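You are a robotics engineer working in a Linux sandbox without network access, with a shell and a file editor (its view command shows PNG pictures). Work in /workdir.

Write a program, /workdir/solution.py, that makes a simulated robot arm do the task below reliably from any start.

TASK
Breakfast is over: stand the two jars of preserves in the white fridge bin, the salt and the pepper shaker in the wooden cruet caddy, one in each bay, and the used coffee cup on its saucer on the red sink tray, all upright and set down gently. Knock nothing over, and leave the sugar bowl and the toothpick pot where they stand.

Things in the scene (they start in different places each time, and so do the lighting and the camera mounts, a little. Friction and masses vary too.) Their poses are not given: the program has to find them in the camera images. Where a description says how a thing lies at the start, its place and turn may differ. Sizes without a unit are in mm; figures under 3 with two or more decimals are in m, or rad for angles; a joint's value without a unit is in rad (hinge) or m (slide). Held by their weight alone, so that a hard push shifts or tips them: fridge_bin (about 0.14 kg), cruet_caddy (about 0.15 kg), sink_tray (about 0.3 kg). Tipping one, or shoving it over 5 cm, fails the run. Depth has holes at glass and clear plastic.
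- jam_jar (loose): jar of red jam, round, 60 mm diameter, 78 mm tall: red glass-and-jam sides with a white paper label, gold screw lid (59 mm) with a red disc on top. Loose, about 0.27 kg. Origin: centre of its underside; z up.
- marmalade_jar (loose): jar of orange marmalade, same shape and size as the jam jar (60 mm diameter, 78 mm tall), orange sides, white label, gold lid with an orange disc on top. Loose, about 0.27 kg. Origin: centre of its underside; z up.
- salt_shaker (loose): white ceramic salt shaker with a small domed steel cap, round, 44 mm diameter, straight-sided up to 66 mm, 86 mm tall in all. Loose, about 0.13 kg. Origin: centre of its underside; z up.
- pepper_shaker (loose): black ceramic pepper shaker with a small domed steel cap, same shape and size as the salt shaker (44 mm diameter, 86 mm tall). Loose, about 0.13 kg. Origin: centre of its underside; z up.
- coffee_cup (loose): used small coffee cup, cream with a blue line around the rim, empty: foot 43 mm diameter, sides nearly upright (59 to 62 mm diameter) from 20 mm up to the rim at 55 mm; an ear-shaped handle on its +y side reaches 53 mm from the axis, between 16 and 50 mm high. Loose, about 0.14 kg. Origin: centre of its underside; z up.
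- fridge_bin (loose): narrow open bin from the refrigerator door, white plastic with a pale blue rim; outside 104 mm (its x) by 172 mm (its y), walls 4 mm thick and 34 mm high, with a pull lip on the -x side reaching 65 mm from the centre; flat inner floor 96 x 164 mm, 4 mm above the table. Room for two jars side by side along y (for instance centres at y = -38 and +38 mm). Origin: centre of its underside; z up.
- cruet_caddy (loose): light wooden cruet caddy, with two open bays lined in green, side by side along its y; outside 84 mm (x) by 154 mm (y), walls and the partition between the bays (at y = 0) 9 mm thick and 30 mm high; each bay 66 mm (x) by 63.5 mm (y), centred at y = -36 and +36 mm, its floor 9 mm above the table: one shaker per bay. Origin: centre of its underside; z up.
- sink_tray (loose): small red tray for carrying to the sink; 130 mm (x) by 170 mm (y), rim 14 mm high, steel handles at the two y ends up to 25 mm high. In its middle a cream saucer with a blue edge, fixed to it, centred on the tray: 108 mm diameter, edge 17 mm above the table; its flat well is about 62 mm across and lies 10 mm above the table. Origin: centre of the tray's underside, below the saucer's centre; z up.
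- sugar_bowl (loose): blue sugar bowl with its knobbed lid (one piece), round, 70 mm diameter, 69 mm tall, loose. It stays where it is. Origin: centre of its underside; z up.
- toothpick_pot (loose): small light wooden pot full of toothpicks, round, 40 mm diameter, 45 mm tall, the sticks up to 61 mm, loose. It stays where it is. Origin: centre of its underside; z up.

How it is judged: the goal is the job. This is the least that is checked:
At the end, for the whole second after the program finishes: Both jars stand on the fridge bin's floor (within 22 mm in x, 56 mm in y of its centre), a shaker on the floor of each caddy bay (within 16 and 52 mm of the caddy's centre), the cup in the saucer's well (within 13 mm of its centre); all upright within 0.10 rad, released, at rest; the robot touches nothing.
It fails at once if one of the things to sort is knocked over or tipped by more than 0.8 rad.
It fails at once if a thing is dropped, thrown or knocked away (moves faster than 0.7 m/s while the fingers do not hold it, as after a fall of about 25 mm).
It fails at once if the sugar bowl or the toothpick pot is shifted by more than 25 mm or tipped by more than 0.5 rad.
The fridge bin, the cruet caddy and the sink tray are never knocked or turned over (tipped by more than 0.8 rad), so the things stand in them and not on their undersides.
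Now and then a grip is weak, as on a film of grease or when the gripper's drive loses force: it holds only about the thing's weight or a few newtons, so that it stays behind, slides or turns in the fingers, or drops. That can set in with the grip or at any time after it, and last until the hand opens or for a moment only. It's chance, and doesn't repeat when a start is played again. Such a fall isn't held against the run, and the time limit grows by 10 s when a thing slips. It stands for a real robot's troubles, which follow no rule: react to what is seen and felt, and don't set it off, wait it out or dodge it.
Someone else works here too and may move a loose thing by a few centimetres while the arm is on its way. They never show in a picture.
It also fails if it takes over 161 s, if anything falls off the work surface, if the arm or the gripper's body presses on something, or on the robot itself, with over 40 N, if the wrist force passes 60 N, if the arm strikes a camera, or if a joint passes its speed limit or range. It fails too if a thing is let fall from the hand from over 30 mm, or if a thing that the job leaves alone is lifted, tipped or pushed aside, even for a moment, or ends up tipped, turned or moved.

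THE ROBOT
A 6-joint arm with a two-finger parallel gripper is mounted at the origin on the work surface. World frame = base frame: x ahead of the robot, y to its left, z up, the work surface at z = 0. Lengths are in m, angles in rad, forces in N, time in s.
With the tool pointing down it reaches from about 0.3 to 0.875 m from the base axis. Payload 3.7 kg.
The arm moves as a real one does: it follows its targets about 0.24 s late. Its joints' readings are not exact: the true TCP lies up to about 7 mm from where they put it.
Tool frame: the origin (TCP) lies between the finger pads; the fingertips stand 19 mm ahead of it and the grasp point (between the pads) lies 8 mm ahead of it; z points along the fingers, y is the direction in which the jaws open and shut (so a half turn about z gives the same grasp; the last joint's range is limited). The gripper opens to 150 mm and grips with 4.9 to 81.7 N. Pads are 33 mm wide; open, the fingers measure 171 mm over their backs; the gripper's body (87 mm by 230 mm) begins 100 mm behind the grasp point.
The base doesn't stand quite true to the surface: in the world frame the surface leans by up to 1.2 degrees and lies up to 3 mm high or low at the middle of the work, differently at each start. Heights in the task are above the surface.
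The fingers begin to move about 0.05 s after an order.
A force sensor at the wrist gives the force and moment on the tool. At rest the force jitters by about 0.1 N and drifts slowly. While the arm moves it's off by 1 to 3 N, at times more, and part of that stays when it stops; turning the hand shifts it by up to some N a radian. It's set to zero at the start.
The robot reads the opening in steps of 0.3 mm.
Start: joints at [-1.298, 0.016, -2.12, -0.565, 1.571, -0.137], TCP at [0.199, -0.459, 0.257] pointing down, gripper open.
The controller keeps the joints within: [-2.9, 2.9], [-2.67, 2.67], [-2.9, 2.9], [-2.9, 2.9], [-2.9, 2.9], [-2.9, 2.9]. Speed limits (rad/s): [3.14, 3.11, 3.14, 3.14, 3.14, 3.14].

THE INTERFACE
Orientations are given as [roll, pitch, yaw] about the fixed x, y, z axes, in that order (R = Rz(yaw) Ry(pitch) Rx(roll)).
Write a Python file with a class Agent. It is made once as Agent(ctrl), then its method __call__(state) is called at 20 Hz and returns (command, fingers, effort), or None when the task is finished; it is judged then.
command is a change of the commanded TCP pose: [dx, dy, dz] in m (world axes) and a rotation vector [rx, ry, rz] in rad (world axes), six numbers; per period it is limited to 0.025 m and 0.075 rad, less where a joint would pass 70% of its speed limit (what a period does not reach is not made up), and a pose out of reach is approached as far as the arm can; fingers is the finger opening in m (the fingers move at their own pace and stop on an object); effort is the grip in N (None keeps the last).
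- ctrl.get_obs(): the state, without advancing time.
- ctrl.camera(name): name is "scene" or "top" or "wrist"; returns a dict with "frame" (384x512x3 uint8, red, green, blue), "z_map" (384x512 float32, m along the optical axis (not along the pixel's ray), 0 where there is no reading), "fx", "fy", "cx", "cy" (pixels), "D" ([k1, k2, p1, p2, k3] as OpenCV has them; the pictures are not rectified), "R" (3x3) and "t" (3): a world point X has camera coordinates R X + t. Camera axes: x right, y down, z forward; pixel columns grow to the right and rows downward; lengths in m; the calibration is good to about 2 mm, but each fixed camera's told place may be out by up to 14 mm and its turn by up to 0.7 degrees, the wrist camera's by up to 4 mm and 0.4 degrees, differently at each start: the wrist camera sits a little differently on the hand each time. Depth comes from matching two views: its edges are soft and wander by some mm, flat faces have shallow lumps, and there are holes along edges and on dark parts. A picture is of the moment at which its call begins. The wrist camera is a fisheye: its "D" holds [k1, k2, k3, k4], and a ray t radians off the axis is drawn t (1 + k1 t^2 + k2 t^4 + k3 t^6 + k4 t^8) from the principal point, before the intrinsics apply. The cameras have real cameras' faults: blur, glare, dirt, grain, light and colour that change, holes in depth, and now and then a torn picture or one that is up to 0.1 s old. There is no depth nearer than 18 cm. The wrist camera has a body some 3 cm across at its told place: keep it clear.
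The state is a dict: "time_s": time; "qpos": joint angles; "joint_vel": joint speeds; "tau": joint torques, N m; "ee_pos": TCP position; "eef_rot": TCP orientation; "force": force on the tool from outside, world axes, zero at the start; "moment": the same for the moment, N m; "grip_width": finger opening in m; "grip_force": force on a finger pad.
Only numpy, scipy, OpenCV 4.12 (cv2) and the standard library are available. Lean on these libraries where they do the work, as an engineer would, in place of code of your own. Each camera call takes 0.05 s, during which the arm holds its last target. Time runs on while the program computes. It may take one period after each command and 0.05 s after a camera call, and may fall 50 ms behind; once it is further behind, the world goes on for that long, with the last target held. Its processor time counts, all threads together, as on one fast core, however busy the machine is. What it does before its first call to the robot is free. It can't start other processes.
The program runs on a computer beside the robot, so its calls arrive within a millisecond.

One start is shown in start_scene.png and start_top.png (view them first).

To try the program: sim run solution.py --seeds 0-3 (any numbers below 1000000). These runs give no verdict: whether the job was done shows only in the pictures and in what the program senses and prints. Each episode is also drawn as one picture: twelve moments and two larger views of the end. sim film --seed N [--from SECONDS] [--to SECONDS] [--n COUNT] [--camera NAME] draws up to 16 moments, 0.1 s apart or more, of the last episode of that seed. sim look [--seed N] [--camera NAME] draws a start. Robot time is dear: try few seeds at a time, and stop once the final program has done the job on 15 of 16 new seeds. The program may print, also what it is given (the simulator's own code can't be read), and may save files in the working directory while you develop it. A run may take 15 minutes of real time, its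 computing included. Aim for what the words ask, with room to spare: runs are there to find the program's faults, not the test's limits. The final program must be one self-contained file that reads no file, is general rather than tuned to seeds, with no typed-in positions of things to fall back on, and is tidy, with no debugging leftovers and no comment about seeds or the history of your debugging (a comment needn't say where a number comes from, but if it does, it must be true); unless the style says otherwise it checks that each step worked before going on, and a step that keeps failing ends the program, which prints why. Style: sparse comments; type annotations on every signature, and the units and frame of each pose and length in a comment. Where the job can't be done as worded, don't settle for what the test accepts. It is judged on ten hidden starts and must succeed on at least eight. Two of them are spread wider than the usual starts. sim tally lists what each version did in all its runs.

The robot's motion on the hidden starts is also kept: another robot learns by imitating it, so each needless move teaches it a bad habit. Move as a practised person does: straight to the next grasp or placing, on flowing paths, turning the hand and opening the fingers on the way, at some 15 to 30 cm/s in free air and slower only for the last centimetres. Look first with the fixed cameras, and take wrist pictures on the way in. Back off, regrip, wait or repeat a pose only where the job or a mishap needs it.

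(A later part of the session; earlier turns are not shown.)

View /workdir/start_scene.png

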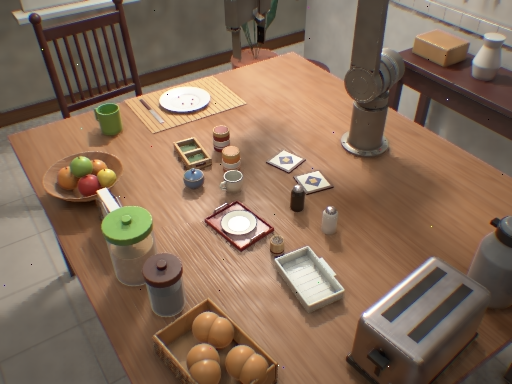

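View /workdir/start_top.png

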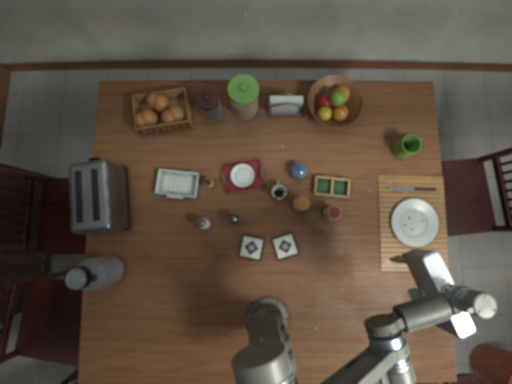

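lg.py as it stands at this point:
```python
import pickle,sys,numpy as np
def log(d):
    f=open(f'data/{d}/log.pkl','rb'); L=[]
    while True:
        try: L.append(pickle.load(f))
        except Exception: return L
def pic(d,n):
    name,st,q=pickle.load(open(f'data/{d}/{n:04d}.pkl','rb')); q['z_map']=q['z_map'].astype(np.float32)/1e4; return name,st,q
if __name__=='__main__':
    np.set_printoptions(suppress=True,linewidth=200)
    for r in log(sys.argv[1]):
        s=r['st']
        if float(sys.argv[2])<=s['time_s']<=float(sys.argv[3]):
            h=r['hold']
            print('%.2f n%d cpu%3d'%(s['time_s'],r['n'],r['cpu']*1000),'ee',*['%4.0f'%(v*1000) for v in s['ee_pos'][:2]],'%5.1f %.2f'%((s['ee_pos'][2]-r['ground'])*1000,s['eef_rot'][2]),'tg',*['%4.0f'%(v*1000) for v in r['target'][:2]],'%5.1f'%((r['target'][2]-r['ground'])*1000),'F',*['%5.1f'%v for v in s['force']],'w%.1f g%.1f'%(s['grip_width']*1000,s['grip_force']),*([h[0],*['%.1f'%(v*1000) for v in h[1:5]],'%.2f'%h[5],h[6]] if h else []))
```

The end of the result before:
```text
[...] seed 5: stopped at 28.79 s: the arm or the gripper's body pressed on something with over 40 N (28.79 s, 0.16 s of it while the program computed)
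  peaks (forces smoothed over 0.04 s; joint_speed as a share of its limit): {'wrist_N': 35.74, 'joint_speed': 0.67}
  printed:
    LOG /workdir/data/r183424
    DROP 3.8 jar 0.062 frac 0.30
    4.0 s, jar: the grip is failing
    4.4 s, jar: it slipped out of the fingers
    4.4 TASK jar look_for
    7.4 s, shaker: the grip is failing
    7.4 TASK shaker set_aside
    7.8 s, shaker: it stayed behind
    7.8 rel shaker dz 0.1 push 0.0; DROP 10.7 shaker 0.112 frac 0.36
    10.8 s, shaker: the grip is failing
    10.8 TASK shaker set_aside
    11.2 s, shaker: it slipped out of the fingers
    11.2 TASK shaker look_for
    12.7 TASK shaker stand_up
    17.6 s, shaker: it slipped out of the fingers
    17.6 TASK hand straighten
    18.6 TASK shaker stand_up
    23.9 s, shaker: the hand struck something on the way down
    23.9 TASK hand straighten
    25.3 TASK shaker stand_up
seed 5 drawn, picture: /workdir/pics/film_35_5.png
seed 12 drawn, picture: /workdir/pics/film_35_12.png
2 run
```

View /workdir/pics/film_35_12.png

```bash
cd /workdir; sim film --seed 5 --from 12.5 --to 28.7 --n 16; python3 lg.py r183424 12.5 29 | awk 'NR%4==0' | cut -c1-120; python3 - <<'E'
from lg import *
for r in log('r183424')[::10]:
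    if r['now']>12: print(round(r['now'],1),r['st']['qpos'].round(2),r['st']['eef_rot'].round(2),[(k,p.round(3).tolist()) for k,p,_,_ in r['things'] if 'lying' in k])
E
```

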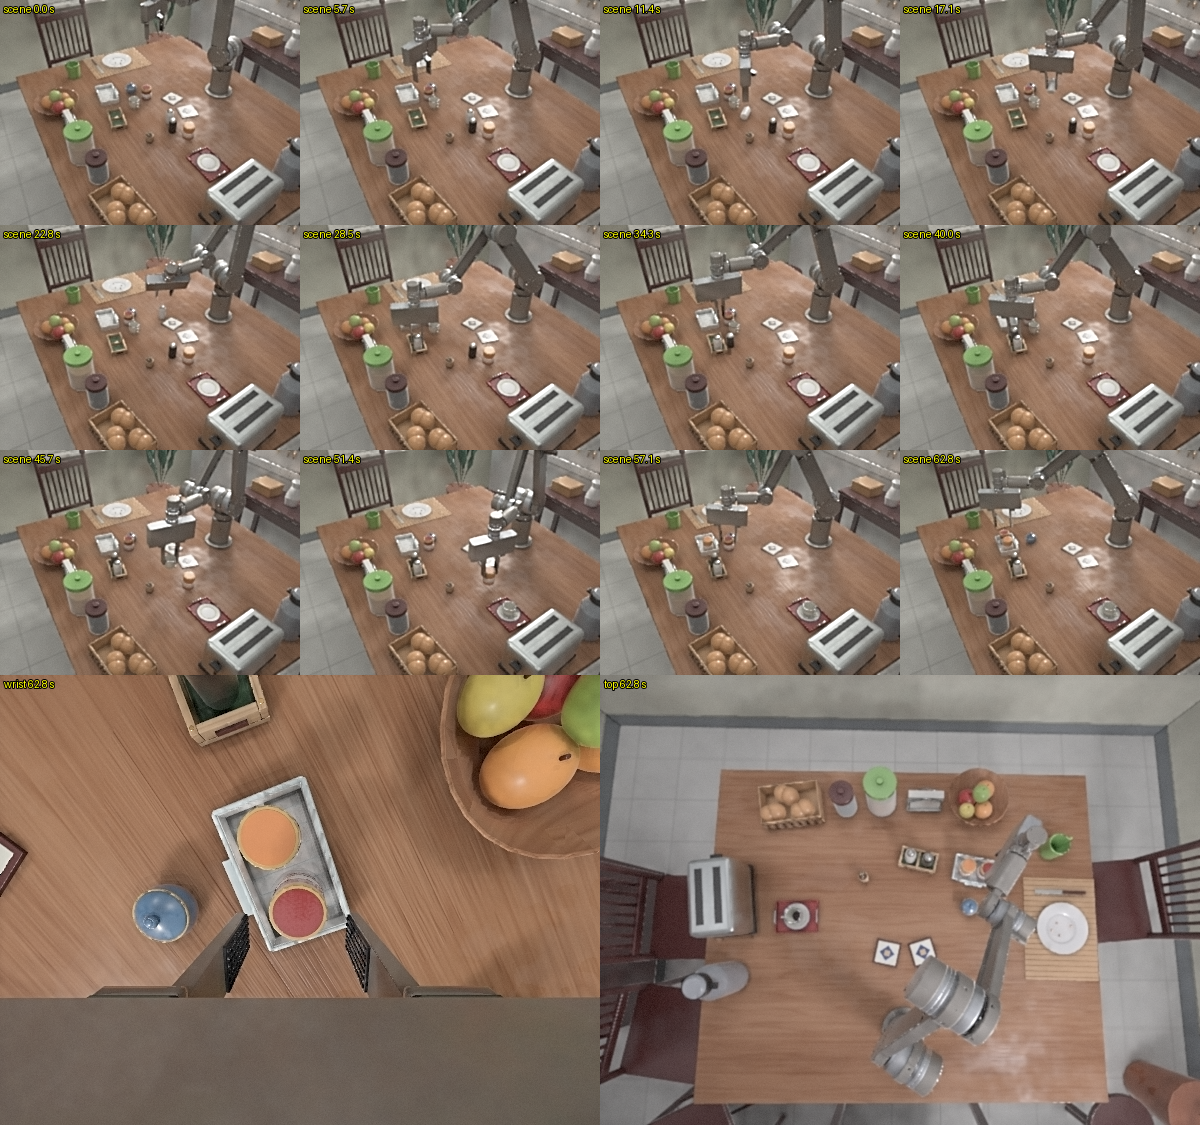

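```text
picture: /workdir/pics/part_2_5.png
12.71 n60 cpu  0 ee  465  101 201.4 -1.18 tg  461  105 194.8 F  -0.2  -0.1  -0.1 w83.1 g0.0
12.96 n62 cpu103 ee  462  106 195.8 -1.13 tg  437  135 168.8 F   0.4  -2.3   0.5 w116.8 g0.0
13.26 n63 cpu  0 ee  442  130 172.1 -0.88 tg  434  139 162.0 F  -1.4   1.4  -1.6 w120.1 g0.0
13.51 n64 cpu  0 ee  435  138 164.2 -0.64 tg  433  139 160.7 F  -0.3  -1.2   0.5 w120.1 g0.0
13.76 n66 cpu140 ee  433  139 161.8 -0.47 tg  433  139 160.8 F   0.0  -1.0   0.2 w120.1 g0.0
14.06 n67 cpu  0 ee  433  139 161.3 -0.42 tg  431  140 153.0 F  -0.4  -0.7  -0.1 w120.1 g0.0
14.26 n67 cpu  0 ee  435  139 158.2 -0.42 tg  429  140 143.3 F   0.3  -0.5  -0.5 w92.1 g0.0
14.46 n67 cpu  0 ee  433  140 146.4 -0.41 tg  426  141 133.5 F  -0.1  -0.6  -0.2 w68.8 g0.0
14.66 n67 cpu  0 ee  430  142 135.3 -0.41 tg  424  142 126.9 F  -0.9  -0.1   0.3 w67.9 g0.0
14.86 n67 cpu  0 ee  426  142 125.9 -0.41 tg  424  142 125.4 F  -1.0  -0.9  -1.0 w67.9 g0.0
15.06 n67 cpu  0 ee  424  142 124.4 -0.41 tg  424  142 118.3 F  -1.3   0.4  -0.8 w67.9 g0.0
15.26 n67 cpu  1 ee  425  142 122.3 -0.41 tg  424  142 102.3 F  -2.2  -0.2  -0.3 w67.9 g0.0
15.46 n67 cpu  0 ee  424  142 109.3 -0.41 tg  424  142  86.3 F  -1.2   0.0  -0.6 w67.9 g0.0
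15.66 n67 cpu  1 ee  424  142  93.7 -0.41 tg  424  142  70.3 F  -1.0  -1.2  -0.9 w67.9 g0.0
15.86 n67 cpu  1 ee  424  142  77.8 -0.41 tg  424  142  54.3 F  -0.3  -1.4  -0.9 w67.9 g0.0
16.06 n67 cpu  1 ee  424  142  61.9 -0.41 tg  424  142  39.0 F  -1.2  -1.1  -0.4 w67.9 g0.0
16.26 n67 cpu  0 ee  424  142  46.3 -0.41 tg  424  142  33.4 F  -0.6  -0.3  -0.9 w67.9 g0.0
16.46 n67 cpu  0 ee  424  142  37.2 -0.41 tg  424  142  32.7 F  -0.4  -0.1  -0.9 w67.9 g0.0
16.66 n67 cpu  1 ee  424  142  34.6 -0.41 tg  424  142  32.7 F  -2.6  -0.1   2.6 w43.2 g30.0
16.91 n68 cpu  0 ee  424  142  34.6 -0.41 tg  424  142  63.4 F  -1.0  -0.1  -2.1 w43.5 g8.7
17.16 n70 cpu135 ee  425  142  59.3 -0.41 tg  424  142 106.1 F   0.9  -0.6  -1.9 w34.0 g28.4
17.46 n71 cpu  1 ee  425  142 100.2 -0.41 tg  424  142 141.1 F  -1.5   0.0   0.0 w0.6 g0.0
17.71 n72 cpu  0 ee  425  142 134.6 -0.41 tg  420  148 164.4 F  -1.0  -0.4  -0.9 w4.2 g0.0
17.91 n72 cpu  0 ee  424  143 147.4 -0.41 tg  420  148 179.4 F  -1.1  -1.0  -1.0 w37.0 g0.0
18.11 n72 cpu  0 ee  426  144 161.2 -0.41 tg  420  148 193.8 F  -0.0   0.6  -0.0 w72.4 g0.0
18.31 n72 cpu  0 ee  428  143 176.9 -0.41 tg  420  148 198.7 F  -2.1   0.1  -0.3 w98.6 g0.0
18.51 n72 cpu  0 ee  426  142 187.5 -0.41 tg  420  148 199.7 F   0.6  -1.9  -0.4 w100.1 g0.0
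18.76 n73 cpu  0 ee  426  142 190.1 -0.42 tg  432  142 172.4 F  -0.4  -0.7   1.1 w116.8 g0.0
19.01 n75 cpu131 ee  434  137 169.1 -0.46 tg  430  141 160.8 F  -0.6   0.3  -0.6 w120.1 g0.0
19.31 n76 cpu  0 ee  435  135 154.7 -0.48 tg  430  141 160.8 F  -0.2  -0.5  -0.2 w120.1 g0.0
19.56 n77 cpu  1 ee  435  135 153.3 -0.48 tg  430  141 160.8 F  -0.3  -0.5  -0.1 w120.1 g0.0
19.81 n78 cpu  0 ee  436  135 153.2 -0.48 tg  427  142 148.1 F   0.7  -0.3   0.3 w109.1 g0.0
20.01 n78 cpu  0 ee  436  135 144.1 -0.47 tg  425  143 138.4 F  -0.5  -1.3   0.3 w74.8 g0.0
20.21 n78 cpu  0 ee  434  137 132.3 -0.45 tg  423  143 129.1 F  -0.6  -0.5  -0.6 w68.2 g0.0
20.41 n78 cpu  0 ee  432  138 122.0 -0.43 tg  423  144 125.8 F  -0.6   0.3  -1.7 w67.9 g0.0
20.61 n78 cpu  1 ee  428  138 116.3 -0.42 tg  423  144 125.2 F  -0.8   0.7  -1.0 w67.9 g0.0
20.81 n78 cpu  0 ee  428  138 116.3 -0.42 tg  423  144 110.3 F  -1.7  -0.3  -0.5 w67.9 g0.0
21.01 n78 cpu  0 ee  428  137 108.1 -0.42 tg  423  144  94.3 F  -0.8  -0.4  -0.0 w67.9 g0.0
21.21 n78 cpu  0 ee  428  137  93.4 -0.42 tg  423  144  78.3 F  -0.7  -0.3   0.1 w67.9 g0.0
21.41 n78 cpu  0 ee  428  137  77.6 -0.42 tg  423  144  62.3 F  -0.3   0.2   0.5 w67.9 g0.0
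21.61 n78 cpu  0 ee  428  137  61.7 -0.42 tg  423  144  46.3 F  -2.4  -0.2   0.2 w67.9 g0.2
21.81 n78 cpu  0 ee  428  138  45.8 -0.42 tg  422  144  35.2 F  -0.1   1.5   0.4 w67.9 g0.4
22.01 n78 cpu  0 ee  427  138  32.5 -0.42 tg  422  144  32.7 F  -1.5   0.2   0.1 w67.9 g0.5
22.21 n78 cpu  0 ee  427  138  27.2 -0.42 tg  422  144  32.7 F  -0.7   0.6  -0.0 w67.9 g0.3
22.41 n78 cpu  0 ee  428  138  26.5 -0.42 tg  422  144  32.7 F  -5.1  -0.0   6.1 w67.9 g3.4
22.61 n78 cpu  0 ee  428  138  26.4 -0.42 tg  422  144  32.7 F  -5.9  -0.1   7.0 w67.9 g3.9
22.81 n78 cpu  0 ee  428  138  26.4 -0.42 tg  422  144  32.7 F  -6.1  -0.1   7.3 w67.9 g4.0
23.01 n78 cpu  0 ee  428  138  26.4 -0.42 tg  422  144  32.7 F  -6.2  -0.2   7.2 w67.9 g4.0
23.26 n79 cpu  0 ee  428  138  26.6 -0.42 tg  428  138  55.0 F  -6.3  -0.5   4.2 w67.9 g2.8
23.51 n80 cpu  0 ee  428  138  47.8 -0.42 tg  428  138  73.4 F  -1.9   1.1  -0.2 w67.9 g0.0
23.76 n82 cpu140 ee  428  138  68.7 -0.42 tg  428  138  73.5 F  -1.6  -0.3  -1.0 w67.9 g0.0
24.06 n83 cpu  1 ee  427  138  71.6 -0.42 tg  428  138 103.7 F  -0.9  -0.0  -1.1 w67.9 g0.0
24.31 n84 cpu  0 ee  428  138  96.1 -0.42 tg  428  138 161.0 F  -0.6   0.9  -0.7 w67.9 g0.0
24.51 n84 cpu  1 ee  428  139 130.7 -0.42 tg  428  138 176.7 F  -1.6  -0.4  -2.3 w67.9 g0.0
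24.71 n84 cpu  0 ee  430  140 152.6 -0.42 tg  428  138 187.7 F  -1.0   0.2  -0.8 w67.9 g0.0
24.91 n84 cpu  1 ee  431  139 164.9 -0.42 tg  428  138 196.9 F  -0.5  -0.1  -0.2 w67.9 g0.0
25.11 n84 cpu  0 ee  431  139 177.3 -0.42 tg  428  138 199.4 F   0.8  -0.9   0.9 w67.9 g0.0
25.31 n84 cpu  4 ee  429  138 183.5 -0.42 tg  428  138 197.2 F  -0.2  -0.7  -0.3 w67.9 g0.0
25.56 n86 cpu119 ee  430  139 181.8 -0.42 tg  431  140 163.8 F  -0.2   0.2   1.2 w96.0 g0.0
25.86 n87 cpu  0 ee  431  139 154.1 -0.43 tg  430  140 160.6 F   0.3  -0.3  -0.0 w119.8 g0.0
26.11 n88 cpu  0 ee  431  140 148.3 -0.43 tg  430  140 160.6 F  -0.7  -0.4   0.1 w120.1 g0.0
26.36 n90 cpu238 ee  431  141 147.3 -0.43 tg  429  141 155.3 F  -0.4  -0.2  -0.2 w120.1 g0.0
26.61 n90 cpu  1 ee  433  141 146.7 -0.43 tg  427  142 145.5 F   0.1   0.2   0.1 w100.7 g0.0
26.81 n90 cpu  0 ee  432  142 135.3 -0.43 tg  425  143 135.7 F  -1.8  -1.1  -0.6 w70.3 g0.0
27.01 n90 cpu  0 ee  430  144 124.0 -0.43 tg  423  143 127.7 F  -0.6   0.8  -0.9 w67.9 g0.0
27.21 n90 cpu  0 ee  426  144 113.6 -0.43 tg  423  144 125.6 F  -1.9   1.0  -0.0 w67.9 g0.0
27.41 n90 cpu  0 ee  424  145 110.4 -0.43 tg  423  144 122.3 F  -0.9  -0.4  -1.2 w67.9 g0.0
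27.61 n90 cpu  1 ee  424  145 109.7 -0.43 tg  423  144 106.3 F  -1.2  -0.7  -0.3 w67.9 g0.0
27.81 n90 cpu  0 ee  423  144  98.9 -0.43 tg  423  144  90.3 F  -1.3  -0.7  -1.5 w67.9 g0.0
28.01 n90 cpu  0 ee  423  144  83.7 -0.43 tg  423  144  74.3 F  -1.2  -0.2   0.2 w67.9 g0.0
28.21 n90 cpu  0 ee  423  144  67.8 -0.43 tg  422  144  58.3 F  -1.0   0.7  -0.1 w67.9 g0.0
28.41 n90 cpu  0 ee  423  144  51.8 -0.43 tg  422  144  42.3 F  -0.0  -0.2  -0.6 w67.9 g0.0
28.61 n90 cpu  1 ee  424  144  36.0 -0.43 tg  422  144  34.1 F  -1.7  -0.8  -1.0 w67.9 g0.0
12.0 [ 0.04  0.17 -2.17 -0.77  1.57  1.22] [-3.14 -0.   -1.18] []
12.7 [ 0.07  0.07 -2.29 -0.79  1.57  1.25] [ 3.14  0.   -1.18] [('lying shaker', [0.434, 0.139, 2.762])]
13.3 [ 0.14  0.11 -2.39 -0.93  1.57  0.98] [ 3.14  0.   -0.84] [('lying shaker', [0.433, 0.139, 2.753])]
14.0 [ 0.16  0.13 -2.42 -0.97  1.57  0.59] [-3.14 -0.   -0.43] [('lying shaker', [0.431, 0.139, 2.729])]
14.5 [ 0.24  0.29 -2.6  -1.49  1.44  0.64] [ 3.14 -0.21 -0.41] [('lying shaker', [0.431, 0.139, 2.729])]
15.0 [ 0.35  0.73 -2.77 -2.28  1.25  0.71] [ 3.14 -0.47 -0.41] [('lying shaker', [0.431, 0.139, 2.729])]
15.5 [ 0.37  0.91 -2.77 -2.49  1.22  0.71] [ 3.14 -0.51 -0.41] [('lying shaker', [0.431, 0.139, 2.729])]
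16.0 [ 0.37  1.11 -2.74 -2.66  1.22  0.71] [ 3.14 -0.51 -0.41] [('lying shaker', [0.431, 0.139, 2.729])]
16.5 [ 0.37  1.24 -2.7  -2.75  1.22  0.71] [ 3.14 -0.51 -0.41] [('lying shaker', [0.431, 0.139, 2.729])]
17.1 [ 0.37  1.18 -2.72 -2.7   1.22  0.71] [ 3.14 -0.51 -0.41] [('lying shaker', [0.436, 0.139, 2.668])]
17.8 [ 0.37  0.7  -2.77 -2.27  1.23  0.71] [ 3.14 -0.5  -0.41] [('lying shaker', [0.436, 0.139, 2.661])]
18.3 [ 0.25  0.16 -2.58 -1.35  1.43  0.65] [ 3.14 -0.22 -0.41] [('lying shaker', [0.436, 0.139, 2.661])]
18.9 [ 0.19  0.05 -2.44 -0.98  1.53  0.62] [-3.14 -0.07 -0.43] [('lying shaker', [0.43, 0.141, 2.711])]
19.5 [ 0.17  0.17 -2.47 -1.12  1.53  0.65] [ 3.14 -0.07 -0.48] [('lying shaker', [0.43, 0.141, 2.723])]
20.1 [ 0.22  0.29 -2.59 -1.47  1.44  0.68] [-3.14 -0.21 -0.46] [('lying shaker', [0.43, 0.141, 2.724])]
20.6 [ 0.36  0.82 -2.76 -2.38  1.22  0.71] [ 3.14 -0.5  -0.42] [('lying shaker', [0.43, 0.141, 2.724])]
21.1 [ 0.38  1.   -2.77 -2.61  1.18  0.72] [-3.14 -0.56 -0.42] [('lying shaker', [0.43, 0.141, 2.724])]
21.6 [ 0.38  1.19 -2.72 -2.76  1.18  0.72] [ 3.14 -0.57 -0.42] [('lying shaker', [0.43, 0.141, 2.724])]
22.1 [ 0.38  1.33 -2.67 -2.84  1.17  0.72] [ 3.14 -0.57 -0.42] [('lying shaker', [0.43, 0.141, 2.724])]
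22.6 [ 0.38  1.34 -2.66 -2.85  1.17  0.72] [-3.14 -0.57 -0.42] [('lying shaker', [0.43, 0.141, 2.724])]
23.1 [ 0.38  1.35 -2.66 -2.85  1.17  0.72] [-3.14 -0.57 -0.42] [('lying shaker', [0.43, 0.141, 2.724])]
23.7 [ 0.38  1.19 -2.72 -2.77  1.17  0.72] [-3.14 -0.57 -0.42] [('lying shaker', [0.432, 0.139, 2.737])]
24.4 [ 0.38  1.   -2.77 -2.61  1.17  0.72] [ 3.14 -0.56 -0.42] [('lying shaker', [0.432, 0.139, 2.708])]
24.9 [ 0.3   0.34 -2.67 -1.72  1.34  0.68] [ 3.14 -0.36 -0.42] [('lying shaker', [0.432, 0.139, 2.708])]
25.4 [ 0.2   0.07 -2.48 -1.08  1.5   0.62] [ 3.14 -0.12 -0.42] [('lying shaker', [0.432, 0.139, 2.702])]
26.1 [ 0.19  0.19 -2.51 -1.2   1.52  0.62] [ 3.14 -0.09 -0.43] [('lying shaker', [0.43, 0.14, 2.721])]
26.7 [ 0.21  0.24 -2.55 -1.34  1.49  0.64] [-3.14 -0.15 -0.43] [('lying shaker', [0.43, 0.14, 2.706])]
27.2 [ 0.36  0.76 -2.75 -2.28  1.24  0.73] [ 3.14 -0.47 -0.43] [('lying shaker', [0.43, 0.14, 2.706])]
27.7 [ 0.42  1.01 -2.77 -2.63  1.14  0.76] [ 3.14 -0.59 -0.43] [('lying shaker', [0.43, 0.14, 2.706])]
28.2 [ 0.42  1.19 -2.73 -2.77  1.13  0.76] [ 3.14 -0.6  -0.43] [('lying shaker', [0.43, 0.14, 2.706])]
28.7 [ 0.42  1.35 -2.66 -2.86  1.13  0.76] [ 3.14 -0.6  -0.43] [('lying shaker', [0.43, 0.14, 2.706])]
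```

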